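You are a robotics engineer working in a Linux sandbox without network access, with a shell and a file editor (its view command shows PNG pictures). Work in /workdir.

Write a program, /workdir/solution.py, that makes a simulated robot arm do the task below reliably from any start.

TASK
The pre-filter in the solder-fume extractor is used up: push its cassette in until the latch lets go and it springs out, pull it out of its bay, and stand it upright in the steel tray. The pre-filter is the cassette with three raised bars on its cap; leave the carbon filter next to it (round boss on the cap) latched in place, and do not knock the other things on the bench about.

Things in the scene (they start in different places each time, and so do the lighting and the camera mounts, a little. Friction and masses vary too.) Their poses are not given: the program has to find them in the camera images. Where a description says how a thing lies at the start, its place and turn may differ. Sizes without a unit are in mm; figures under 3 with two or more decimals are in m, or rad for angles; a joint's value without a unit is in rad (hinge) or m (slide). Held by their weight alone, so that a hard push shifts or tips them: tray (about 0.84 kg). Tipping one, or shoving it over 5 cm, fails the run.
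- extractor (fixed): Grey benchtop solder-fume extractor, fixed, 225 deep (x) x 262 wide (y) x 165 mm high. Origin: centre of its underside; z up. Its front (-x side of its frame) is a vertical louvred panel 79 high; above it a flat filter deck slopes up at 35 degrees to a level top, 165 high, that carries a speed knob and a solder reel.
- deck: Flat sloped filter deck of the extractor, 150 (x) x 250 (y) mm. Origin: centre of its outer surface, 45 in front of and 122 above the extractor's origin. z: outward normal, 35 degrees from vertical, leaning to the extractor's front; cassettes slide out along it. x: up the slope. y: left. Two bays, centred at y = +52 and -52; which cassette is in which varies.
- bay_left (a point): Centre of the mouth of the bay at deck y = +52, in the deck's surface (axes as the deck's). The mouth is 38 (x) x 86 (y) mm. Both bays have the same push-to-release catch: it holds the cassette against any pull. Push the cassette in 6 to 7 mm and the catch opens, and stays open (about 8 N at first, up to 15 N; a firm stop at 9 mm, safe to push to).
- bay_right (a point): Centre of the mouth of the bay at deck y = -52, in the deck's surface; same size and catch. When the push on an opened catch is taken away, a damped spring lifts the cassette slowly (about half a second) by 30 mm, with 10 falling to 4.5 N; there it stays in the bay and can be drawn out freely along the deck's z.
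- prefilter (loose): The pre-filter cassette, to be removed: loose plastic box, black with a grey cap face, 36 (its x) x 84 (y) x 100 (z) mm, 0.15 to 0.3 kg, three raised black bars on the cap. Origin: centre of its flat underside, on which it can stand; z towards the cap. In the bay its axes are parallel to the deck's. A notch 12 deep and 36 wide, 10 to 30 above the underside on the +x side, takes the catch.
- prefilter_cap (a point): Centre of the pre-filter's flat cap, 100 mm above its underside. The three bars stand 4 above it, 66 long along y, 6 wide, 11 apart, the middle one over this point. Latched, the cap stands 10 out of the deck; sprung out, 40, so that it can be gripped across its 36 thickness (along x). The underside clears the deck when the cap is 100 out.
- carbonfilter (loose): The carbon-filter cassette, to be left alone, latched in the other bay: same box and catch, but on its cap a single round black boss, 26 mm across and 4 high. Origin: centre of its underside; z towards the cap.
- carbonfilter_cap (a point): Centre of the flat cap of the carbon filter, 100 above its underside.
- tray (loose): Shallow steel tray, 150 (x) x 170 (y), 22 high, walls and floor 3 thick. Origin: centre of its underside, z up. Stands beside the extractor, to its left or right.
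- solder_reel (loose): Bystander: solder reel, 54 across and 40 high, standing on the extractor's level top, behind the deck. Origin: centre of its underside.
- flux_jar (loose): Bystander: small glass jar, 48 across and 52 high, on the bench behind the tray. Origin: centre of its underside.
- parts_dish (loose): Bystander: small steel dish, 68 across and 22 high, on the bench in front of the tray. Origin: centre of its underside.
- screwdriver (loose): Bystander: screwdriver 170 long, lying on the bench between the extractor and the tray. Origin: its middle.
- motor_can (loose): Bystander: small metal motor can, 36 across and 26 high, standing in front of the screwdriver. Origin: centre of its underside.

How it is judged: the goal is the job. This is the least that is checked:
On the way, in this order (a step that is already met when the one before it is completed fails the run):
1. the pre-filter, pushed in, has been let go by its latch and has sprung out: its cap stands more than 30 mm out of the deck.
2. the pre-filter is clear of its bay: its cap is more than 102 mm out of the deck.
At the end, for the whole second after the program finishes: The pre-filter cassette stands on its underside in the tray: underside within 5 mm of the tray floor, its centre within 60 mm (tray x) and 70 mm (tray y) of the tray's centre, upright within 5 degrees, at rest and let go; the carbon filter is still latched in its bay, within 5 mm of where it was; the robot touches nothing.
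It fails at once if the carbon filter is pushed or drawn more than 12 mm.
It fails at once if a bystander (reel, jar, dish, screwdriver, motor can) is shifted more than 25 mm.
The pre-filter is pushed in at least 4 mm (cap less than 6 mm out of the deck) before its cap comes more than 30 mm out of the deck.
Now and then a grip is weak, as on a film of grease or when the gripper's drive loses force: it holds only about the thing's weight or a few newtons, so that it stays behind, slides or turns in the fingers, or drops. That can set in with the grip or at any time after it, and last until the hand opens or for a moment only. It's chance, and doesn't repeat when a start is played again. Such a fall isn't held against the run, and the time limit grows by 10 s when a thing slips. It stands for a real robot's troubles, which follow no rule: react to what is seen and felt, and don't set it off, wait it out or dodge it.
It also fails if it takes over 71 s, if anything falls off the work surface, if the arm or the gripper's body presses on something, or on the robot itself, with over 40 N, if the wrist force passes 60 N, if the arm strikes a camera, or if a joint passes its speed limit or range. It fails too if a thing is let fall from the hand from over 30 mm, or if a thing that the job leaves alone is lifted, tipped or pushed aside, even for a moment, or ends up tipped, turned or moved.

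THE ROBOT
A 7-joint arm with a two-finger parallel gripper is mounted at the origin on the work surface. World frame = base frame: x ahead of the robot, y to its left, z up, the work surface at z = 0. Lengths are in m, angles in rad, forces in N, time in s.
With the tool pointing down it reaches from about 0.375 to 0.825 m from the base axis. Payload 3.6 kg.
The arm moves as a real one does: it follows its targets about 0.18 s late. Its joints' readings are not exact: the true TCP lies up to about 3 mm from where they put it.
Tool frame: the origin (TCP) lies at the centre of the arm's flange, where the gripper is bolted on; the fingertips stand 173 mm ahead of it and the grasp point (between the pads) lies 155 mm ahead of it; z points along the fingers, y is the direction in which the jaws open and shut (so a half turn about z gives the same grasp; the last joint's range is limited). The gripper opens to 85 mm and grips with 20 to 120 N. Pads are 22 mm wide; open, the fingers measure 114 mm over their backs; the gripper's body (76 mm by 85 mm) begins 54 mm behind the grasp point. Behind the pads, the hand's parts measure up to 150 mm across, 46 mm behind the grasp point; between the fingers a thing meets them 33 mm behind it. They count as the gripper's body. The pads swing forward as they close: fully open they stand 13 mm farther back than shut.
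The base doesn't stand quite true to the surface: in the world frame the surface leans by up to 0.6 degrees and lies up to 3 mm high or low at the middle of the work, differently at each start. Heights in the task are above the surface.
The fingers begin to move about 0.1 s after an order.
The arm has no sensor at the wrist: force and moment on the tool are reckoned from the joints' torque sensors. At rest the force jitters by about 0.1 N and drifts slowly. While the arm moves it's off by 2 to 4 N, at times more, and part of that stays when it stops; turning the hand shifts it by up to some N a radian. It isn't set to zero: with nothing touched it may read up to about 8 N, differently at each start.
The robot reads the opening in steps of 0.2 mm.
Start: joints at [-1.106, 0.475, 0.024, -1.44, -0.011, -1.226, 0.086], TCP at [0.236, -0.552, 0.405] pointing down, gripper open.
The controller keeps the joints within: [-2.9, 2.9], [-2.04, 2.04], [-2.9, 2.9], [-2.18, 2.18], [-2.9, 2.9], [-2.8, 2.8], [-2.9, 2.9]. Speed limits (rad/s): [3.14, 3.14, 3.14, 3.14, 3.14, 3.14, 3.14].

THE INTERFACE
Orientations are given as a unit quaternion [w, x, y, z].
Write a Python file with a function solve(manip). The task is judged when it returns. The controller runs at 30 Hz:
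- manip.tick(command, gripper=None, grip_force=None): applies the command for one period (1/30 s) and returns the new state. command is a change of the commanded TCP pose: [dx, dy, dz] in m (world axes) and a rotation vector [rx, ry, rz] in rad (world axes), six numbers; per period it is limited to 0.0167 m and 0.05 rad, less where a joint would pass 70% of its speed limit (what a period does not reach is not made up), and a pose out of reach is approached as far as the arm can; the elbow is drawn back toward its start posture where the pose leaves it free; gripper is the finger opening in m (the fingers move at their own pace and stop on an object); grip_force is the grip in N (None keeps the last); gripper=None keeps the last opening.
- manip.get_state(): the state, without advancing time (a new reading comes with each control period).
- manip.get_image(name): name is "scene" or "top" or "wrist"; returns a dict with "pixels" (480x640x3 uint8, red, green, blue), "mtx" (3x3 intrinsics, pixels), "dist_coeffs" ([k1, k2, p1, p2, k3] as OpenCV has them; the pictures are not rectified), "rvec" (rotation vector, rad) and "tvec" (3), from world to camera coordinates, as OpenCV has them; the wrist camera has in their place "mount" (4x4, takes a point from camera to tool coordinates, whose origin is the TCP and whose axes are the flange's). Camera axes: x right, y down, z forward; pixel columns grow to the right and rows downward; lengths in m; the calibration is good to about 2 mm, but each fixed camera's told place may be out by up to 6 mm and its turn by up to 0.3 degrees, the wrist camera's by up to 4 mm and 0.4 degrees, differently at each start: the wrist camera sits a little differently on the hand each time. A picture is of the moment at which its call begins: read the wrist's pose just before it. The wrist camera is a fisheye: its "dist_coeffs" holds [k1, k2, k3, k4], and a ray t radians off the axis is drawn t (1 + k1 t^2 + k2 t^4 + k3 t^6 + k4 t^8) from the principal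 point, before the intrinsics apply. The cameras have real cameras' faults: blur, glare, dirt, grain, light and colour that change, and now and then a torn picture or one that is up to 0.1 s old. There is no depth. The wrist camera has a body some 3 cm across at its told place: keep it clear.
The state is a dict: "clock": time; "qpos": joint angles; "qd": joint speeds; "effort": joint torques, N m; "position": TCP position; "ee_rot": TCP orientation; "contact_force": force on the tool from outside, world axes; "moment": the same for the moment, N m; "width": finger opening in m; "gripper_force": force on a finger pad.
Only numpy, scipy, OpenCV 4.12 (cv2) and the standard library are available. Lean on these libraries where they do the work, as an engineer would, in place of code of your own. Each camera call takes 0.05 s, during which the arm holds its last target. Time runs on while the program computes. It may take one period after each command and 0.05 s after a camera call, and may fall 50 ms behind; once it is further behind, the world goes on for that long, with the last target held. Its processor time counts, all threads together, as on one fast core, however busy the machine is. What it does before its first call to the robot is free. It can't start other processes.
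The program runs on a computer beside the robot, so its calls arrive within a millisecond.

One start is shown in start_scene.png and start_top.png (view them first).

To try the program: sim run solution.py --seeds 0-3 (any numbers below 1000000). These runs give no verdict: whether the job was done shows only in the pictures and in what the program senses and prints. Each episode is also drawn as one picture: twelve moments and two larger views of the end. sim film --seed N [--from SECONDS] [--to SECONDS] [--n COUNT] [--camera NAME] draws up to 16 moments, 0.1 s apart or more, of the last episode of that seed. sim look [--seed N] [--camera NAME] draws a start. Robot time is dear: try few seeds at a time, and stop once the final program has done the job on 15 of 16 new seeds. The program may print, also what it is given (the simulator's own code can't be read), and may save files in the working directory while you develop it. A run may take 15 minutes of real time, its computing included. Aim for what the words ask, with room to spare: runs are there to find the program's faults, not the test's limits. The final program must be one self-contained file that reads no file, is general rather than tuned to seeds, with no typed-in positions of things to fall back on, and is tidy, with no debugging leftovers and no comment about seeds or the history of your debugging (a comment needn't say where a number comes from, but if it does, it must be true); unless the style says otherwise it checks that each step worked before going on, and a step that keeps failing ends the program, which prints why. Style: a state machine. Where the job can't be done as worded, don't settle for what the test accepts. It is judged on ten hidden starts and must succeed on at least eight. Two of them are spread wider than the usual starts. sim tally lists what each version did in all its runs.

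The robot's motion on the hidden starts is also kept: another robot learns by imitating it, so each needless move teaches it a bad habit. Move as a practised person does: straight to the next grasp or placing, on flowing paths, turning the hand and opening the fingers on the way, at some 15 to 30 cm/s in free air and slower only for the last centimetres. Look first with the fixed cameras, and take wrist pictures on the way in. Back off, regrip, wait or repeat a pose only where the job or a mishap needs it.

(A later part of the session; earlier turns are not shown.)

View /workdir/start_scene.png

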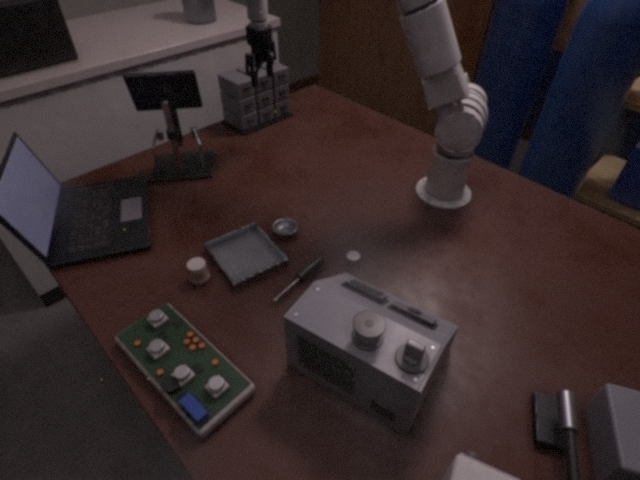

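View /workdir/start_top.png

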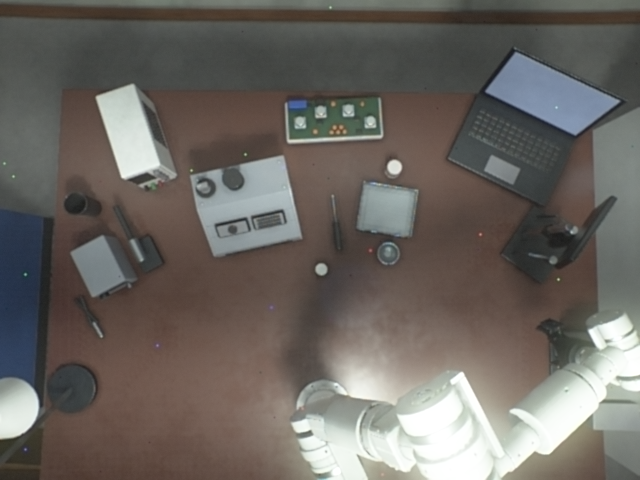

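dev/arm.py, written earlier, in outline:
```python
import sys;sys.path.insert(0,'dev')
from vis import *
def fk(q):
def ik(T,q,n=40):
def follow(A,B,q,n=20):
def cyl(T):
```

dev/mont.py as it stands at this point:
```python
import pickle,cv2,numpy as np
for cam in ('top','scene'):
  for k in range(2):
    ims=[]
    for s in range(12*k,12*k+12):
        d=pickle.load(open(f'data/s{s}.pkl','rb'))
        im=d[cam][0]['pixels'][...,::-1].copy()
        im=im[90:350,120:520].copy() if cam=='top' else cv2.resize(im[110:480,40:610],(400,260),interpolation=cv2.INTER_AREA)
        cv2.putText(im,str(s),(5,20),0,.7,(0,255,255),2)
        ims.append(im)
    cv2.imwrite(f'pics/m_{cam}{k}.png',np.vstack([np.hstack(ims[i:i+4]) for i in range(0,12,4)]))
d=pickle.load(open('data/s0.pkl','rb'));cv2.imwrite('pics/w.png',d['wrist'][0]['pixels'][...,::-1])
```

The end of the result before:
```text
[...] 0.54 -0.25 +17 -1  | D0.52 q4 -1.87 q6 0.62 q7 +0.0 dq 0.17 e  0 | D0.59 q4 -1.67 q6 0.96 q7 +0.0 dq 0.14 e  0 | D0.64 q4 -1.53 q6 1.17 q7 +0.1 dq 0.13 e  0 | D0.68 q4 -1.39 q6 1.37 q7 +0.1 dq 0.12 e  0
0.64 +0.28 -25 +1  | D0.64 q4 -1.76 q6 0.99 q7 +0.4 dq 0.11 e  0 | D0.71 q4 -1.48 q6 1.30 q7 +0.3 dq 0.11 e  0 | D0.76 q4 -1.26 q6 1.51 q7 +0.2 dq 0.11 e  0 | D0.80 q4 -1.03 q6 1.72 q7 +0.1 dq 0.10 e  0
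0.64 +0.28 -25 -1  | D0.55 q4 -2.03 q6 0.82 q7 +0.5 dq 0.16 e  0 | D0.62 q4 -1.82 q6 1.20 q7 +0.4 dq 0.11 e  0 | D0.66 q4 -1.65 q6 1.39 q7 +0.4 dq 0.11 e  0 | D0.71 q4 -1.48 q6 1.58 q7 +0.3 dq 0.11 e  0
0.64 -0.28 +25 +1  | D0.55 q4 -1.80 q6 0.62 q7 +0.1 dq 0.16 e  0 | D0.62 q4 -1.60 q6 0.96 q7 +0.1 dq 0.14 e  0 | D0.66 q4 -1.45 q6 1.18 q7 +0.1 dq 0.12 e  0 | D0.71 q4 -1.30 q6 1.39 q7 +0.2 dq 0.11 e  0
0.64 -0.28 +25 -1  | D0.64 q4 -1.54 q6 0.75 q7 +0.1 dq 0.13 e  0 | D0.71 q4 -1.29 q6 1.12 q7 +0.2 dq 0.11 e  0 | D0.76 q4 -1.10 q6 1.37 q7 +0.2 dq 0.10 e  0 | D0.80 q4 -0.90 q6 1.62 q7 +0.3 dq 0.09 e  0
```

```bash
cd /workdir; cat > dev/t5.py <<'E'
from arm import *
import pickle
from scipy.optimize import nnls
np.set_printoptions(precision=3,suppress=True,linewidth=200)
d=pickle.load(open('data/probe5.pkl','rb'))
def tool(s): return pose(Rot.from_quat(s['ee_rot'],scalar_first=True).as_matrix(),s['position'])
t=np.array([s['clock'] for s,_ in d['log']]);C=np.array([T[:3,3] for _,T in d['log']]);M=np.array([s['position'] for s,_ in d['log']])
n=d['B'][:3,2];c=C@n;m=M@n
idx=np.r_[150:290,356:395]
dc=np.diff(c,prepend=c[0])
from scipy.optimize import least_squares
def w(age,x): 
    a=np.maximum(age-x[0],0)/x[1];return (1+a)*np.exp(-a)
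def res(x): return np.array([c[i]-(dc[:i+1]*w(t[i]-t[:i+1],x)).sum()+x[2]-m[i] for i in idx])*1e3
r=least_squares(res,[.05,.05,0]);print(r.x,r.fun.std())
# rectified deck
ims=[]
for k in (1,3,4):
    s,p=d['pics'][k];v=View(p,tool(s))
    im=v.plan(d['E']@DECK,(960,400),.00025);im=(255*(im[...,::-1]/255.)**.6).astype(np.uint8)
    for x in range(-40,41,10): cv2.line(im,(200+x*4,0),(200+x*4,12),(0,255,255))
    ims.append(im)
s,p=d['pics'][2];v=View(p,np.eye(4))
im=v.plan(pose(turn('y',np.pi/2),(.011,0,.155)),(960,400),.000125);ims.append((255*(im[...,::-1]/255.)**.6).astype(np.uint8))
cv2.imwrite('pics/r.png',np.hstack(ims))
E
python3 dev/t5.py
```

View /workdir/pics/r.png

```text
[0.013 0.079 0.002] 0.37591230092474576
```

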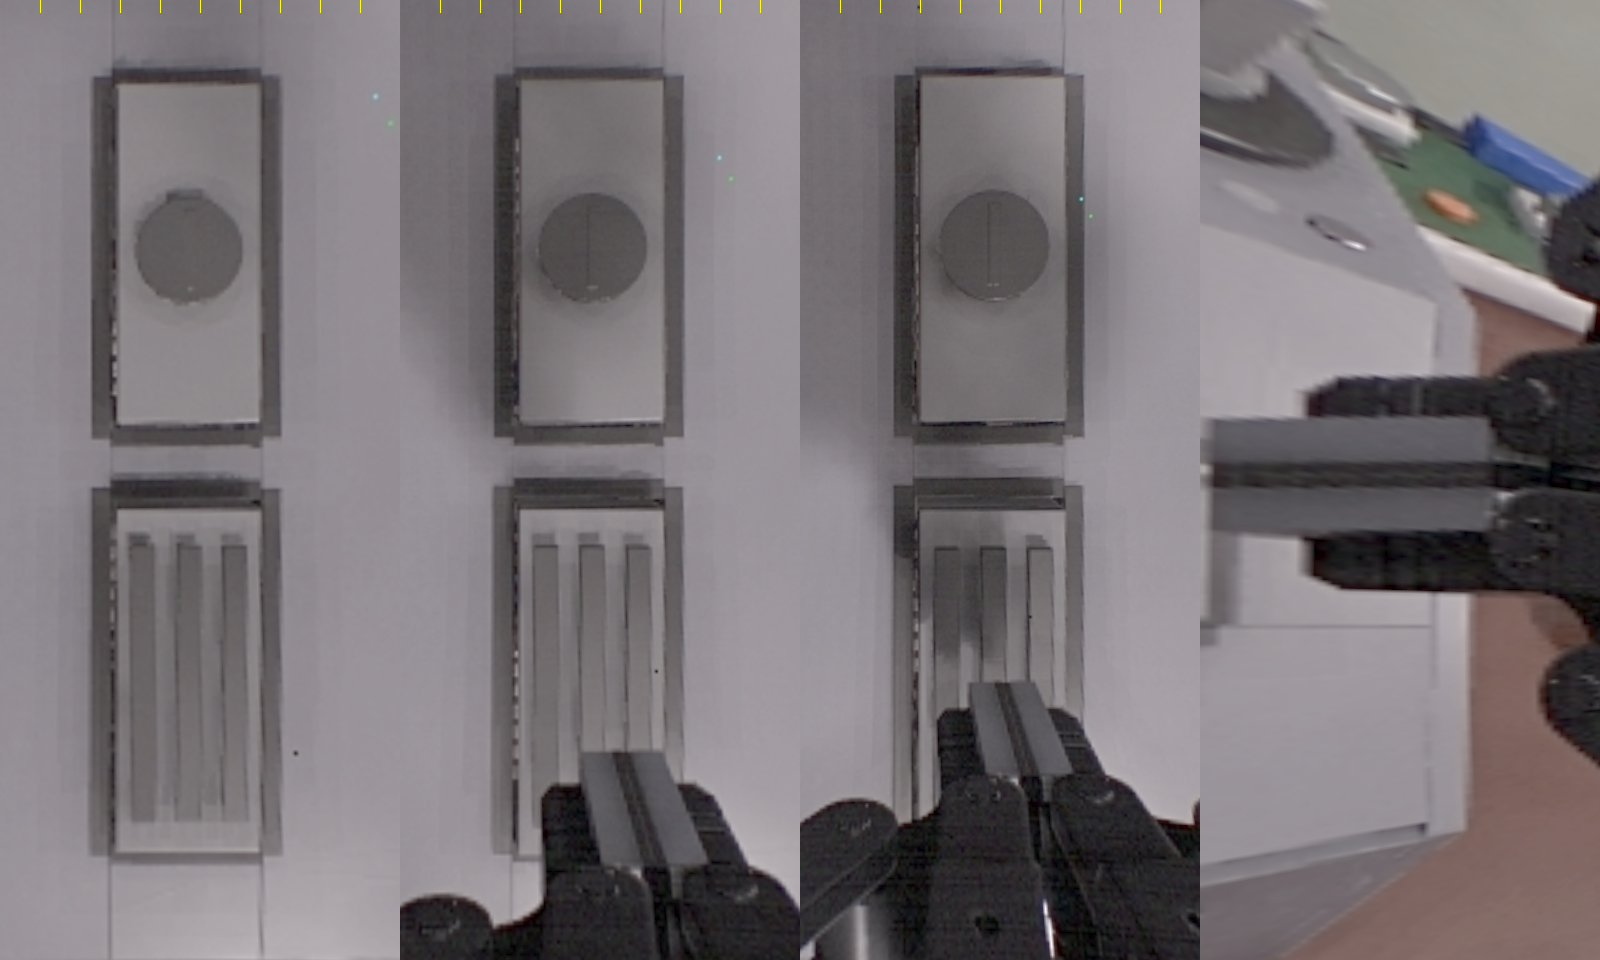

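```bash
cd /workdir; cat > solution.py <<'E'
"""Take the pre-filter cassette out of the fume extractor and stand it in the tray.

The top camera finds the extractor and the tray; the wrist camera refines the bay on the way in
and watches the cassette in the hand. Poses are 4x4 matrices; lengths in m, angles in rad.
"""
import itertools
from collections import deque

import cv2
import numpy as np
from scipy.interpolate import BSpline
from scipy.optimize import least_squares
from scipy.spatial.transform import Rotation

cv2.setNumThreads(1)


# ---------------------------------------------------------------- geometry

def pose(rot=np.eye(3), at=(0, 0, 0)):
    matrix = np.eye(4)
    matrix[:3, :3], matrix[:3, 3] = rot, at
    return matrix


def shift(x=0., y=0., z=0.):
    return pose(at=(x, y, z))


def turn(axis, angle):
    return pose(Rotation.from_euler(axis, angle).as_matrix())


def apply(frame, points):
    return np.asarray(points, float) @ frame[:3, :3].T + frame[:3, 3]


def difference(a, b):
    """The move from pose b to pose a: translation and rotation vector, in world axes."""
    return np.r_[a[:3, 3] - b[:3, 3], Rotation.from_matrix(a[:3, :3] @ b[:3, :3].T).as_rotvec()]


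def moved(frame, move):
    return pose(Rotation.from_rotvec(move[3:]).as_matrix() @ frame[:3, :3], frame[:3, 3] + move[:3])


def heading(vector):
    return np.arctan2(vector[1], vector[0])


def capped(vector, limit):
    return vector * min(1., limit / max(np.linalg.norm(vector), 1e-12))


inv, norm = np.linalg.inv, np.linalg.norm

SLOPE = np.radians(35)
DECK = shift(-.045, 0, .122) @ turn('y', -SLOPE)    # in the extractor's frame
BAY_Y = .052
EXTRACTOR_HALF_WIDTH = .131
HEIGHT, THICKNESS, LENGTH, BARS = .100, .036, .084, .004    # cassette
LATCHED, SPRUNG = .010, .040                        # cap above the deck
TRAY_FLOOR = .003

PERIOD = 1 / 30
GRASP = shift(z=.155)                               # grasp point, in the tool frame
TIP, PAD_HALF_WIDTH = .018, .011                    # fingertips ahead of the grasp point
OPEN = .062
LIGHT_GRIP, GRIP = 20., 30.
FAST = .28


class Failure(Exception):
    """The job cannot go on."""


# ---------------------------------------------------------------- cameras

class View:
    """A picture with its camera model. The wrist camera also needs its pose in the world."""

    def __init__(self, shot, camera=None):
        self.pixels = shot['pixels']
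        self.lens = np.asarray(shot['mtx'], float), np.asarray(shot['dist_coeffs'], float)
        self.fisheye = camera is not None
        if camera is None:
            camera = inv(pose(Rotation.from_rotvec(np.ravel(shot['rvec'])).as_matrix(), np.ravel(shot['tvec'])))
        self.camera = camera
        self.gradient = None

    def project(self, points):
        local = apply(inv(self.camera), np.reshape(points, (-1, 3)))
        if self.fisheye:
            flat = local[:, None, :2] / np.maximum(local[:, None, 2:], 1e-3)
            pixels = cv2.fisheye.distortPoints(flat, *self.lens)
        else:
            pixels = cv2.projectPoints(local, np.zeros(3), np.zeros(3), *self.lens)[0]
        return pixels.reshape(*np.shape(points)[:-1], 2).astype(np.float32)

    def plan(self, frame, shape, res):
        """Lab picture of the frame's xy plane, centred on its origin: x along the rows, y down."""
        step = 8
        ys, xs = (((np.arange(-1, n // step + 1) + .5) * step - n / 2) * res for n in shape)
        x, y = np.meshgrid(xs, ys)
        grid = cv2.resize(self.project(apply(frame, np.dstack([x, y, 0 * x]))), None, fx=step, fy=step)
        picture = cv2.remap(self.pixels, grid[step:-step, step:-step], None, cv2.INTER_LINEAR,
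                            borderMode=cv2.BORDER_REPLICATE)
        return cv2.cvtColor(picture, cv2.COLOR_RGB2LAB).astype(np.float32)

    def find_edges(self, blur, hidden=()):
        """Prepare the gradient of the log brightness, blank where the `hidden` solids are seen."""
        grey = cv2.cvtColor(self.pixels, cv2.COLOR_RGB2GRAY).astype(np.float32)
        grey = np.log(cv2.GaussianBlur(grey, None, blur) + 20)
        self.gradient = np.dstack([cv2.Sobel(grey, -1, 1, 0), cv2.Sobel(grey, -1, 0, 1)]) * (blur / 8)
        for corners in hidden:
            cv2.fillConvexPoly(self.gradient, cv2.convexHull(self.project(corners).astype(np.int32)), (0, 0))
        return self

    def support(self, model, frames):
        """How well the model's edges lie on the picture's at each of the poses, from 0 to 1."""
        points = model.points.reshape(-1, 3) @ frames[:, :3, :3].transpose(0, 2, 1) + frames[:, None, :3, 3]
        pixels = self.project(points)
        shape = (len(frames), *model.points.shape[:2], 2)
        gradient = cv2.remap(self.gradient, pixels, None, cv2.INTER_LINEAR).reshape(shape).mean(2)
        along = np.diff(pixels.reshape(shape)[:, :, [0, -1]], axis=2)[:, :, 0]
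        across = (gradient[..., 1] * along[..., 0] - gradient[..., 0] * along[..., 1]) / (norm(along, axis=-1) + .5)
        across = np.where(model.signed, across, np.abs(across))
        return (across / (np.abs(across) + .06)).mean(1)

    def align(self, model, frame, spans, steps, rounds=4):
        """Best pose near `frame` and its support: a grid search, then ever finer ones.

        `spans` and `steps` are along the frame's x, y, z and about them; a step of 0 fixes the axis.
        """
        steps = np.array(steps, float)
        axes = [np.arange(-round(span / step), round(span / step) + 1) * step if step else [0.]
                for span, step in zip(spans, steps)]
        for _ in range(rounds + 1):
            moves = np.array(list(itertools.product(*axes)))
            frames = np.tile(np.eye(4), (len(moves), 1, 1))
            frames[:, :3, :3], frames[:, :3, 3] = Rotation.from_rotvec(moves[:, 3:]).as_matrix(), moves[:, :3]
            frames = frame @ frames
            scores = self.support(model, frames)
            frame = frames[scores.argmax()]
            steps *= .6
            axes = [[-step, 0, step] if step else [0.] for step in steps]
        return frame, scores.max()


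class Edges:
    """A thing's edges, cut into short pieces.

    A signed edge has its darker side on the left, seen from the camera walking along it.
    """

    def __init__(self, lines, piece=.014):
        points, signed = [], []
        for start, end, sign in lines:
            count = max(1, round(norm(np.subtract(end, start)) / piece))
            share = (np.arange(count * 4) + .5) / (count * 4)
            points.append((start + np.outer(share, np.subtract(end, start))).reshape(count, 4, 3))
            signed += [sign] * count
        self.points, self.signed = np.concatenate(points), np.array(signed)


def outline(corners, signed=False):
    return [(a, b, signed) for a, b in zip(corners, np.roll(corners, -1, axis=0))]


def rectangle(x, y, z, half_x, half_y):
    return np.array([[1, 1, 0], [-1, 1, 0], [-1, -1, 0], [1, -1, 0]]) * (half_x, half_y, 0) + (x, y, z)


def bars_cap(y, z):
    lines = outline(rectangle(0, y, z, THICKNESS / 2, LENGTH / 2))
    for x in (-.011, 0, .011):
        lines += outline(rectangle(x, y, z + BARS, .003, .033))
    return lines


def boss_cap(y, z):
    angles = np.linspace(0, 2 * np.pi, 12, endpoint=False)
    ring = np.c_[.0132 * np.cos(angles), y + .0132 * np.sin(angles), np.full(12, z + BARS)]
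    return outline(rectangle(0, y, z, THICKNESS / 2, LENGTH / 2)) + outline(ring)


def bezel(y):
    return outline(rectangle(0, y, .0005, .0235, .0475), signed=True)


def deck_edges(side, cap):
    """The deck with the pre-filter in the bay on `side`, its cap so far out."""
    y = side * BAY_Y
    return Edges(bezel(y) + bezel(-y) + bars_cap(y, cap) + boss_cap(-y, LATCHED))


def hand_solids(tool, width):
    """Corners of boxes that cover the hand as the wrist camera sees it."""
    half = width / 2
    tip = .174 - .013 * (width / .085) ** 2.5
    boxes = [((-.04, .04), (-.05, .05), (.07, .104))]
    for s in (-1, 1):
        boxes += [((-.012, .012), (s * (half - .001), s * (half + .009)), (tip - .04, tip)),
                  ((-.012, .015), (s * (half + .004), s * (half + .017)), (tip - .06, tip - .012)),
                  ((-.012, .022), (s * max(half - .012, 0), s * .08), (.08, tip - .042))]
    return [apply(tool, list(itertools.product(*box))) for box in boxes]


CAP_EDGES = Edges(bars_cap(0, 0))
# The shut pads' sides: grey, with a dark seam between them and the black fingers beside them.
PAD_EDGES = Edges([((PAD_HALF_WIDTH, y, a), (PAD_HALF_WIDTH, y, b), True) for y, a, b in
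                   ((.0014, .139, .171), (-.0014, .171, .139), (.0072, .158, .139), (-.0072, .139, .158))]
                  + [((PAD_HALF_WIDTH, 0, .173), (PAD_HALF_WIDTH, y, .173), False) for y in (-.007, .007)], .008)


# ---------------------------------------------------------------- survey with the top camera

REACH_CENTRE = (.6, 0.)     # middle of the part of the bench that the arm can work on


def detail(picture, res):
    return cv2.GaussianBlur(picture, None, .002 / res) - cv2.GaussianBlur(picture, None, .012 / res)


def deck_template(side, res):
    """The two cassettes from above, the pre-filter on `side`."""
    fine = .0005
    x, y = np.meshgrid(np.arange(-.05, .05, fine) + fine / 2, np.arange(-.12, .12, fine) + fine / 2)
    picture = np.ones_like(x, np.float32)
    for bay in (1, -1):
        across = np.abs(y - bay * BAY_Y)
        picture[(x > -.019) & (x < .026) & (across < .044)] = .1
        picture[(np.abs(x) < .017) & (across < .040)] = .75
        if bay == side:
            picture[(np.abs((x + .0055) % .011 - .0055) < .003) & (np.abs(x) < .015) & (across < .033)] = .1
        else:
            picture[np.hypot(x, across) < .013] = .2
    picture = cv2.GaussianBlur(picture, None, .002 / fine)
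    return detail(cv2.resize(picture, None, fx=fine / res * np.cos(SLOPE), fy=fine / res,
                             interpolation=cv2.INTER_AREA), res)


def peak(scores, frame, res):
    """The highest score of a map centred on the frame, and the frame moved there."""
    _, score, _, (column, row) = cv2.minMaxLoc(scores)
    return score, frame @ shift((column - (scores.shape[1] - 1) / 2) * res, (row - (scores.shape[0] - 1) / 2) * res)


def find_deck(view):
    """The deck's pose, the pre-filter's side (+1 left, -1 right) and how well they match."""
    caps = apply(DECK, (0, 0, LATCHED))
    res = .004
    pair = (deck_template(1, res) + deck_template(-1, res)) / 2
    body = np.ones((81, 97), np.float32)    # the grey housing is less red than the bench round it
    body[8:-8, 33:89] = 0
    found = []
    for yaw in np.radians(np.arange(-48, 49, 4)):
        frame = shift(*REACH_CENTRE, caps[2]) @ turn('z', yaw)
        lab = view.plan(frame, (256, 176), res)
        scores = cv2.matchTemplate(detail(lab[..., 0], res), pair, cv2.TM_CCOEFF_NORMED)
        rows, columns = (np.subtract(body.shape, pair.shape) + 1) // 2
        red = cv2.copyMakeBorder(lab[..., 1], rows, rows, columns, columns, cv2.BORDER_REPLICATE)
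        scores += cv2.matchTemplate(red, body, cv2.TM_CCOEFF_NORMED)[:scores.shape[0], :scores.shape[1]]
        found.append(peak(scores, frame, res))
    rough = max(found, key=lambda f: f[0])[1]

    res, found = .002, []
    templates = {side: deck_template(side, res) for side in (1, -1)}
    for yaw in np.radians(np.arange(-5, 5.1, .5)):
        frame = rough @ turn('z', yaw)
        picture = detail(view.plan(frame, (136, 56), res)[..., 0], res)
        for side, template in templates.items():
            found.append((*peak(cv2.matchTemplate(picture, template, cv2.TM_CCOEFF_NORMED), frame, res), side))
    score, frame, side = max(found, key=lambda f: f[0])
    return frame @ shift(*-caps) @ DECK, side, score


def find_tray(view, deck):
    """The tray's pose and score: four straight rims round a plain floor, greyer than the bench."""
    res, rim, shape = .004, .022, (288, 192)
    extractor = (deck @ inv(DECK))[:3, 3]
    found = []
    for yaw in np.radians(np.arange(-45, 45, 3)):
        frame = shift(*REACH_CENTRE, rim) @ turn('z', yaw)
        lab = cv2.GaussianBlur(view.plan(frame, shape, res)[..., :2] * np.float32([.25, 1]), None, .7)
        rim_x, rim_y = (np.minimum(cv2.magnitude(*cv2.split(cv2.blur(cv2.Sobel(lab, -1, *order), size))), 60)
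                        for order, size in (((1, 0), (1, 33)), ((0, 1), (33, 1))))
        busy = np.abs(cv2.Laplacian(cv2.GaussianBlur(lab[..., 0], None, 1.5), -1, ksize=3))
        inside, near, far = (cv2.blur(lab[..., 1], (n, n)) for n in (33, 45, 55))
        around = (far * 55 ** 2 - near * 45 ** 2) / (55 ** 2 - 45 ** 2)
        floor = np.clip((around - inside) / 5, .1, 1) / (1 + cv2.blur(np.minimum(busy, 10), (27, 27)))
        centre = apply(inv(frame), extractor)[:2] / res + np.array(shape[::-1]) / 2
        cv2.circle(floor, centre.astype(int), int(.19 / res), 0, -1)
        for a, b, quarter in ((18, 21, 0), (21, 18, np.pi / 2)):
            rims = np.roll(rim_x, a, 1) * np.roll(rim_x, -a, 1) * np.roll(rim_y, b, 0) * np.roll(rim_y, -b, 0)
            score, place = peak((floor * np.sqrt(np.sqrt(rims)))[24:-24, 24:-24], frame, res)
            found.append((score, place @ shift(z=-rim)))
    score, tray = max(found, key=lambda f: f[0])
    return tray, score


# ---------------------------------------------------------------- the arm

# Joint origins and axes, each in the frame of the link before it.
LINKS = np.array([[0, 0, .2478], [0, .0709, 0], [0, 0, .4887], [0, -.0607, 0],
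                  [0, 0, .396], [0, -.0558, 0], [0, 0, .1431]])
AXES = np.array([[0, 0, 1], [0, 1, 0], [0, 0, 1], [0, -1, 0], [0, 0, 1], [0, -1, 0], [0, 0, 1.]])
LIMITS = np.array([2.9, 2.04, 2.9, 2.18, 2.9, 2.8, 2.9])


def posture(tool, joints, home):
    """Joint angles for a tool pose, near `home` as the controller keeps them, and the pose's miss."""
    def chain(q):
        rot, at, axes, origins = np.eye(3), np.zeros(3), [], []
        for link, axis, spin in zip(LINKS, AXES, Rotation.from_rotvec(AXES * q[:, None]).as_matrix()):
            at = at + rot @ link
            axes.append(rot @ axis)
            origins.append(at)
            rot = rot @ spin
        return pose(rot * (-1, -1, 1), at), np.vstack([np.cross(axes, at - np.array(origins)).T, np.transpose(axes)])

    weight = np.array([100, 100, 100, 30, 30, 30])
    fit = least_squares(lambda q: np.r_[weight * difference(chain(q)[0], tool), .3 * (q - home)], joints,
                        lambda q: np.vstack([weight[:, None] * chain(q)[1], .3 * np.eye(7)]),
                        bounds=(-LIMITS, LIMITS), max_nfev=15)
    return fit.x, norm(fit.fun[:6]) / 100


class Path:
    """A flowing path through (pose, speed limit) waypoints; corners are cut. It is timed by arc length."""

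    def __init__(self, waypoints, acceleration=.7, start_speed=0., end_speed=0.):
        frames, speeds = zip(*waypoints)
        self.base = frames[len(frames) // 2]
        nodes = [np.r_[difference(frame, self.base), speed] for frame, speed in zip(frames, speeds)]
        degree = min(2, len(nodes) - 1)
        knots = np.r_[[0] * degree, np.linspace(0, 1, len(nodes) - degree + 1), [1] * degree]
        samples = BSpline(knots, nodes, degree)(np.linspace(0, 1, 240))
        self.moves, speed = samples[:, :6], samples[:, 6]
        strides = np.diff(self.moves, axis=0)
        lengths = np.maximum(np.maximum(norm(strides[:, :3], axis=1), .25 * norm(strides[:, 3:], axis=1)), 1e-7)
        speed[0], speed[-1] = start_speed, end_speed
        travelled = 2 * acceleration * np.r_[0, np.cumsum(lengths)]
        speed = np.sqrt(np.maximum(np.min(speed ** 2 + np.abs(travelled[:, None] - travelled), axis=1), 1e-8))
        self.times = np.r_[0, np.cumsum(2 * lengths / (speed[1:] + speed[:-1]))]

    def at(self, time):
        return moved(self.base, np.array([np.interp(time, self.times, column) for column in self.moves.T]))


class Arm:
    """Steers the grasp point to absolute poses, in the terms of the arm's own readings."""

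    def __init__(self, manip):
        self.manip = manip
        self.read(manip.get_state())
        self.home = self.joints
        self.aim = self.tool            # where the tool will come to rest
        self.sent = deque(maxlen=24)    # recent commands, with their times
        self.mount_error = np.zeros(3)

    def read(self, state):
        self.clock, self.width, self.pad_force = state['clock'], state['width'], state['gripper_force']
        self.joints, self.force = np.array(state['qpos']), np.array(state['contact_force'])
        self.tool = pose(Rotation.from_quat(state['ee_rot'], scalar_first=True).as_matrix(), state['position'])
        self.hand = self.tool @ GRASP

    @property
    def goal(self):
        return self.aim @ GRASP

    def pending(self):
        """The part of the commands that the arm, a critically damped follower, has yet to make."""
        times, moves = zip(*self.sent)
        age = np.maximum(self.clock - np.array(times) - .013, 0) / .079
        return ((1 + age) * np.exp(-age)) @ np.array(moves)

    def step(self, hand, opening=None, grip=None, free=True):
        """One period toward the pose. In free air, drift between commands and readings is taken out."""
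        move = difference(hand @ inv(GRASP), self.aim)
        move *= min(1., .016 / max(norm(move[:3]), 1e-9), .048 / max(norm(move[3:]), 1e-9))
        self.read(self.manip.tick(move, opening, grip))
        self.sent.append((self.clock, move))
        self.aim = moved(self.aim, move)
        if free:
            self.aim = moved(self.aim, .12 * (difference(self.tool, self.aim) + self.pending()))

    def along(self, path, settle=0.):
        """The path's poses, one for each period by the clock, then its end for `settle` seconds."""
        time, last = 0., self.clock - PERIOD
        while time < path.times[-1] + settle:
            time += min(self.clock - last, 3 * PERIOD)
            last = self.clock
            yield path.at(time)

    def look(self, name='wrist', blur=1.2, mask_hand=True):
        self.read(self.manip.get_state())
        shot = self.manip.get_image(name)
        if name != 'wrist':
            return View(shot)
        view = View(shot, self.tool @ shift(*self.mount_error) @ np.asarray(shot['mount']))
        return view.find_edges(blur, hand_solids(self.tool, self.width) if mask_hand else ())


# ---------------------------------------------------------------- the job

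class Job:
    """The state machine: each state is a method that returns the next state."""

    def __init__(self, manip):
        self.arm = Arm(manip)

    def run(self):
        state, visits = self.survey, {}
        while state:
            name = state.__name__
            visits[name] = visits.get(name, 0) + 1
            if visits[name] > 4:
                raise Failure(f'the step "{name}" keeps failing')
            print(f'{self.arm.clock:5.1f} s  {name}')
            state = state()

    @property
    def bay(self):
        return self.deck @ shift(y=self.side * BAY_Y)

    def grip_pose(self, frame, tips, lean=None):
        """The hand on the frame's z axis, jaws along its x, the shut fingertips `tips` above it."""
        lean = self.lean if lean is None else lean
        reach = TIP * np.cos(lean) + PAD_HALF_WIDTH * abs(np.sin(lean))
        down = pose([[0, -1, 0], [-1, 0, 0], [0, 0, -1]])
        return frame @ shift(z=tips + reach) @ turn('x', -lean) @ down

    def tips_height(self, hand):
        return (inv(self.bay) @ hand)[2, 3] - self.grip_pose(np.eye(4), 0)[2, 3]

    def choose_lean(self):
        """Lean the hand outward, about the jaws' axis, if drawing the cassette would cramp the elbow."""
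        joints = self.arm.home.copy()
        joints[[0, 3, 5, 6]] = heading(self.bay[:2, 3]), -1.9, -.6, np.pi / 2
        options = []
        for lean in np.sign(self.deck[1, 3]) * np.radians([0, 12, 24]):
            joints, miss = posture(self.grip_pose(self.bay, .09, lean) @ inv(GRASP), joints, self.arm.home)
            options.append((max(abs(joints[3]), 2.05) + 20 * miss + .05 * abs(lean), lean))
        return min(options)[1]

    def survey(self):
        view = self.arm.look('top')
        self.deck, self.side, deck_score = find_deck(view)
        self.tray, tray_score = find_tray(view, self.deck)
        if deck_score < .4 or tray_score < 8:
            return self.survey
        self.lean = self.choose_lean()
        print(f'         deck {self.deck[:3, 3].round(3)}, pre-filter {"left" if self.side > 0 else "right"}, '
              f'tray {self.tray[:2, 3].round(3)}, lean {np.degrees(self.lean):.0f}')
        return self.approach

    def sight_fingers(self):
        view = self.arm.look(blur=1., mask_hand=False)
        tips = self.arm.tool @ shift(PAD_HALF_WIDTH, 0, .173)
        ray = tips[:3, 3] - view.camera[:3, 3]
        seen, score = view.align(PAD_EDGES, self.arm.tool, (0, .006, .014, 0, 0, 0), (0, .0007, .001, 0, 0, 0))
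        error = seen[:3, 3] - self.arm.tool[:3, 3]
        error -= ray * (error @ ray) / (ray @ ray)
        print('fingers', (self.arm.tool[:3, :3].T @ error * 1e3).round(1), score)
        self.arm.mount_error -= self.arm.tool[:3, :3].T @ error

    def sight_deck(self, cap, span):
        view = self.arm.look(blur=1.5)
        deck, score = view.align(deck_edges(self.side, cap), self.deck, (span, span, 0, 0, 0, 0),
                                 (.002, .002, .005, 0, 0, .015), rounds=6)
        print('deck', round(self.tips_height(self.arm.hand), 3), (difference(inv(self.deck) @ deck, np.eye(4)) * 1e3).round(1), score)
        self.deck = deck
        return view

    def approach(self):
        arm = self.arm
        start, standoff = arm.goal, self.grip_pose(self.bay, .13)
        swing = heading(standoff[:2, 3]) - heading(start[:2, 3])
        radius = (norm(start[:2, 3]) + norm(standoff[:2, 3]) + .1) / 2 / np.cos(swing / 4) ** 2
        bearing = heading(start[:2, 3]) + .55 * swing
        middle = moved(start, .5 * difference(standoff, start))
        middle[:3, 3] = radius * np.cos(bearing), radius * np.sin(bearing), .29
        path = Path([(start, FAST), (middle, FAST), (standoff, .2), (self.grip_pose(self.bay, .06), .1),
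                     (self.grip_pose(self.bay, LATCHED + BARS + .008), .03)], end_speed=.025)
        planned, correction = self.bay, np.eye(4)
        looks, fingers_seen = [.11, .075, .045], False
        for hand in arm.along(path):
            correction = moved(correction, .25 * difference(inv(planned) @ self.bay, correction))
            arm.step(planned @ correction @ inv(planned) @ hand, 0., LIGHT_GRIP)
            local = (inv(self.bay) @ arm.hand)[:3, 3]
            if not fingers_seen and arm.width < .001:
                self.sight_fingers()
                fingers_seen = True
            elif looks and norm(local[:2]) < .08 and self.tips_height(arm.hand) < looks[0]:
                self.sight_deck(LATCHED, .016 if len(looks) == 3 else .004)
                looks.pop(0)
        return self.push

    def push(self):
        arm = self.arm
        axis = self.bay[:3, 2]
        height, rest, before = self.tips_height(arm.goal), arm.force @ axis, self.tips_height(arm.hand)
        while arm.pad_force < 1.5 and arm.force @ axis - rest < 6:
            before = self.tips_height(arm.hand)
            rest += .1 * (arm.force @ axis - rest)
            height -= .025 * PERIOD
            if height < -.002:
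                raise Failure('the fingertips did not meet the cap')
            arm.step(self.grip_pose(self.bay, height))
        touch = (before + self.tips_height(arm.hand)) / 2
        for _ in range(18):
            height = max(height - .03 * PERIOD, touch - .0095)
            arm.step(self.grip_pose(self.bay, height), free=False)
            if touch - self.tips_height(arm.hand) > .008 or arm.force @ axis - rest > 22:
                break
        print('touch', touch, touch - self.tips_height(arm.hand), arm.force @ axis - rest)
        self.deck = self.deck @ shift(z=touch - LATCHED - BARS)
        return self.release

    def release(self):
        arm = self.arm
        path = Path([(arm.goal, .15), (self.grip_pose(self.bay, SPRUNG + BARS + .010), .15)])
        for hand in arm.along(path, settle=.4):
            clear = self.tips_height(arm.hand) > SPRUNG - .002
            arm.step(hand, OPEN if clear else None, free=clear)
        view = self.sight_deck(SPRUNG, .002)
        heights = np.arange(0, .06, .001)
        scores = view.support(CAP_EDGES, np.array([self.bay @ shift(z=h) for h in heights]))
        print('cap', heights[scores.argmax()], scores.max(), scores[10], arm.width)
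        return self.grasp

    def give_way(self, rest):
        """A small move across the bay's axis that eases a sideways load."""
        load = self.bay[:3, :3].T @ (self.arm.force - rest) * (1, 1, 0)
        return self.bay[:3, :3] @ capped((load - capped(load, 3.5)) * .0003 * PERIOD, .0004)

    def grasp(self):
        arm = self.arm
        for hand in arm.along(Path([(arm.goal, .15), (self.grip_pose(self.bay, .006), .08)])):
            arm.step(hand, OPEN)
        self.rest, steady = arm.force, 0
        for _ in range(45):
            if arm.width > THICKNESS + .006:
                self.rest = arm.force
            ease = self.give_way(self.rest)
            hand = shift(*ease) @ hand
            arm.step(hand, 0., LIGHT_GRIP, free=arm.width > THICKNESS + .006)
            steady = steady + 1 if arm.pad_force > 8 and arm.width < THICKNESS + .002 and norm(ease) < 4e-5 else 0
            if steady >= 3:
                break
        print('grasp', arm.width, arm.pad_force, (inv(self.bay) @ hand)[:3, 3], arm.force - self.rest)
        self.held = inv(arm.hand) @ self.bay @ shift(z=SPRUNG - HEIGHT)
        return self.carry

    def sight_held(self):
        view = self.arm.look(blur=1.5)
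        cap = self.arm.hand @ self.held @ shift(z=HEIGHT)
        seen, score = view.align(CAP_EDGES, cap, (0, .006, .009, .1, 0, 0), (.0005, .003, .003, .05, 0, 0))
        print('held', round(self.arm.clock, 1), (difference(inv(cap) @ seen, np.eye(4)) * 1e3).round(1), round(score, 2), self.arm.width, round(self.arm.pad_force, 1))

    def carry(self):
        arm = self.arm
        start = arm.goal @ self.held
        axis = start[:3, 2]
        out = start @ shift(z=HEIGHT - SPRUNG)
        side = np.sign((inv(self.deck) @ self.tray)[1, 3])
        upright = self.deck @ turn('y', SLOPE)
        beside = pose(upright[:3, :3], apply(self.deck, (0, side * (EXTRACTOR_HALF_WIDTH + .06), .05)))
        place = self.tray @ shift(z=TRAY_FLOOR)
        path = Path([(start, .07), (out, .08), (out @ shift(z=.012), .1),
                     (out @ shift(.012, 0, .04) @ turn('y', .3 * SLOPE), .2), (beside, FAST),
                     (place @ shift(z=.11), .25), (place @ shift(z=.04), .12), (place @ shift(z=.009), .03)], end_speed=.012)
        ease, last = np.zeros(3), arm.clock - .4
        for cassette in arm.along(path):
            in_bay = (arm.hand @ self.held - out)[:3, 3] @ axis < .003 and norm((cassette - out)[:3, 3]) < .08
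            ease = ease + self.give_way(self.rest) if in_bay else ease * .9
            arm.step(shift(*ease) @ cassette @ inv(self.held), 0., GRIP, free=not in_bay)
            if arm.clock > last + .5:
                self.sight_held()
                last = arm.clock
        return self.set_down

    def set_down(self):
        arm = self.arm
        hand, rest = arm.goal, arm.force[2]
        while arm.force[2] - rest < 5:
            rest += .1 * (arm.force[2] - rest)
            hand = shift(z=-.012 * PERIOD) @ hand
            if (hand @ self.held)[2, 3] < -.012:
                raise Failure('the cassette did not meet the tray')
            arm.step(hand, free=False)
        print('down', (arm.hand @ self.held)[:3, 3])
        self.standing = arm.hand @ self.held
        hand = arm.hand
        for _ in range(8):
            arm.step(hand, OPEN, free=False)
        for hand in arm.along(Path([(hand, .2), (shift(z=.08) @ hand, .2)]), settle=.2):
            arm.step(hand)
        view = arm.look(blur=1.5)
        cap = self.standing @ shift(z=HEIGHT)
        seen, score = view.align(CAP_EDGES, cap, (.006, .006, 0, 0, 0, 0), (.002, .002, .004, 0, 0, .02))
        print('final', (difference(inv(cap) @ seen, np.eye(4)) * 1e3).round(1), round(score, 2))
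        return None


def solve(manip):
    try:
        Job(manip).run()
    except Failure as failure:
        print(f'stopped: {failure}')
E
cat > dev/rec_tail.py <<'E'

_solve=solve
def solve(manip):
    import pickle,hashlib
    class Rec:
        def __init__(s): s.log=[];s.pics=[]
        def tick(s,c,g=None,f=None):
            st=manip.tick(c,g,f);s.log.append((st,np.array(c),g,f));return st
        def get_state(s): return manip.get_state()
        def get_image(s,n):
            st=manip.get_state();im=manip.get_image(n);s.pics.append((n,st,im,{k:v for k,v in vars(s.job).items() if isinstance(v,(np.ndarray,int,float))},s.job.arm.mount_error.copy()));return im
    r=Rec();r.job=Job(r)
    if 'HOOK' in globals(): HOOK(r)
    try: r.job.run()
    except Failure as e: print('stopped:',e)
    finally:
        h=hashlib.md5(np.asarray(r.pics[0][2]['tvec']).tobytes()).hexdigest()[:6]
        pickle.dump(dict(log=r.log,pics=r.pics),open(f'/workdir/data/r_{h}.pkl','wb'));print('saved',h)
E
cat > dev/go.sh <<'E'
#!/bin/bash
# usage: go.sh seeds [hookfile] [tag]
cd /workdir; cat solution.py dev/rec_tail.py $2 > dev/run.py
sim run dev/run.py --seeds $1 | tee data/last.log
awk '/^seed [0-9]+:/{s=$2} /saved/{print s,$2}' data/last.log | tr -d : | while read s h; do mv data/r_$h.pkl data/run$3$s.pkl; done
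E
chmod +x dev/go.sh
cat > dev/t6.py <<'E'
import sys,pickle,time;sys.path.insert(0,'.')
from solution import *
class A: home=np.array([-1.106,0.475,0.024,-1.44,-0.011,-1.226,0.086])
for s in range(24):
    d=pickle.load(open(f'data/s{s}.pkl','rb'));v=View(d['top'][0]);t=time.time()
    j=Job.__new__(Job);j.arm=A;j.deck,j.side,a=find_deck(v);j.tray,b=find_tray(v,j.deck);t1=time.time();l=j.choose_lean()
    print(s,j.deck[:3,3].round(3),np.degrees(heading(j.deck[:3,0])).round(1),j.side,'%.2f %.1f'%(a,b),j.tray[:2,3].round(3),np.degrees(l),'%.2f %.2f'%(t1-t,time.time()-t1))
E
python3 dev/t6.py
```

```text
0 [0.549 0.227 0.122] -17.0 1 0.78 32.1 [ 0.549 -0.18 ] 0.0 0.29 0.01
1 [ 0.508 -0.228  0.122] 15.5 -1 0.78 24.1 [0.665 0.279] -0.0 0.19 0.01
2 [0.524 0.225 0.122] -14.0 -1 0.78 22.7 [ 0.606 -0.134] 0.0 0.18 0.01
3 [ 0.495 -0.234  0.122] 2.5 1 0.61 26.3 [0.58  0.244] -24.000000000000004 0.17 0.01
4 [0.562 0.234 0.122] -14.5 -1 0.85 22.4 [ 0.639 -0.309] 0.0 0.19 0.01
5 [ 0.49  -0.225  0.122] -8.0 1 0.71 20.4 [0.667 0.161] -24.000000000000004 0.18 0.01
6 [0.534 0.217 0.122] -4.0 -1 0.81 19.7 [ 0.684 -0.125] 0.0 0.18 0.02
7 [ 0.51  -0.202  0.122] -9.5 1 0.69 31.4 [0.665 0.243] -24.000000000000004 0.18 0.01
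8 [0.523 0.239 0.122] 10.0 1 0.69 28.1 [ 0.64  -0.116] 12.000000000000002 0.18 0.01
9 [ 0.545 -0.208  0.122] 9.5 -1 0.71 36.7 [0.637 0.285] -0.0 0.17 0.01
10 [0.567 0.218 0.122] -12.5 -1 0.78 29.2 [ 0.633 -0.281] 0.0 0.18 0.02
11 [0.5   0.235 0.122] -16.0 -1 0.84 28.9 [ 0.503 -0.215] 0.0 0.19 0.02
12 [ 0.512 -0.225  0.122] -11.0 1 0.72 37.9 [0.515 0.17 ] -24.000000000000004 0.18 0.01
13 [ 0.499 -0.194  0.122] -8.0 1 0.78 23.2 [0.593 0.295] -24.000000000000004 0.17 0.01
14 [ 0.532 -0.225  0.122] 12.5 1 0.56 29.2 [0.511 0.142] -12.000000000000002 0.19 0.01
15 [0.546 0.253 0.122] -15.5 -1 0.63 41.6 [ 0.547 -0.145] 0.0 0.18 0.02
16 [ 0.529 -0.25   0.122] -5.0 1 0.73 24.1 [0.472 0.265] -24.000000000000004 0.19 0.02
17 [0.55  0.216 0.122] -4.5 1 0.82 24.0 [ 0.551 -0.317] 0.0 0.18 0.02
18 [ 0.558 -0.208  0.122] -14.5 -1 0.71 32.6 [0.457 0.163] -12.000000000000002 0.18 0.01
19 [ 0.515 -0.196  0.122] -15.0 -1 0.78 30.1 [0.65 0.25] -24.000000000000004 0.18 0.01
20 [ 0.515 -0.25   0.122] 1.5 1 0.76 24.3 [0.491 0.292] -12.000000000000002 0.19 0.01
21 [0.561 0.245 0.122] -14.5 1 0.56 28.9 [ 0.501 -0.091] 0.0 0.18 0.01
22 [ 0.519 -0.206  0.122] 5.0 -1 0.74 23.4 [0.441 0.316] -0.0 0.19 0.01
23 [0.549 0.238 0.122] -13.5 -1 0.61 39.4 [ 0.618 -0.288] 0.0 0.18 0.02
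```

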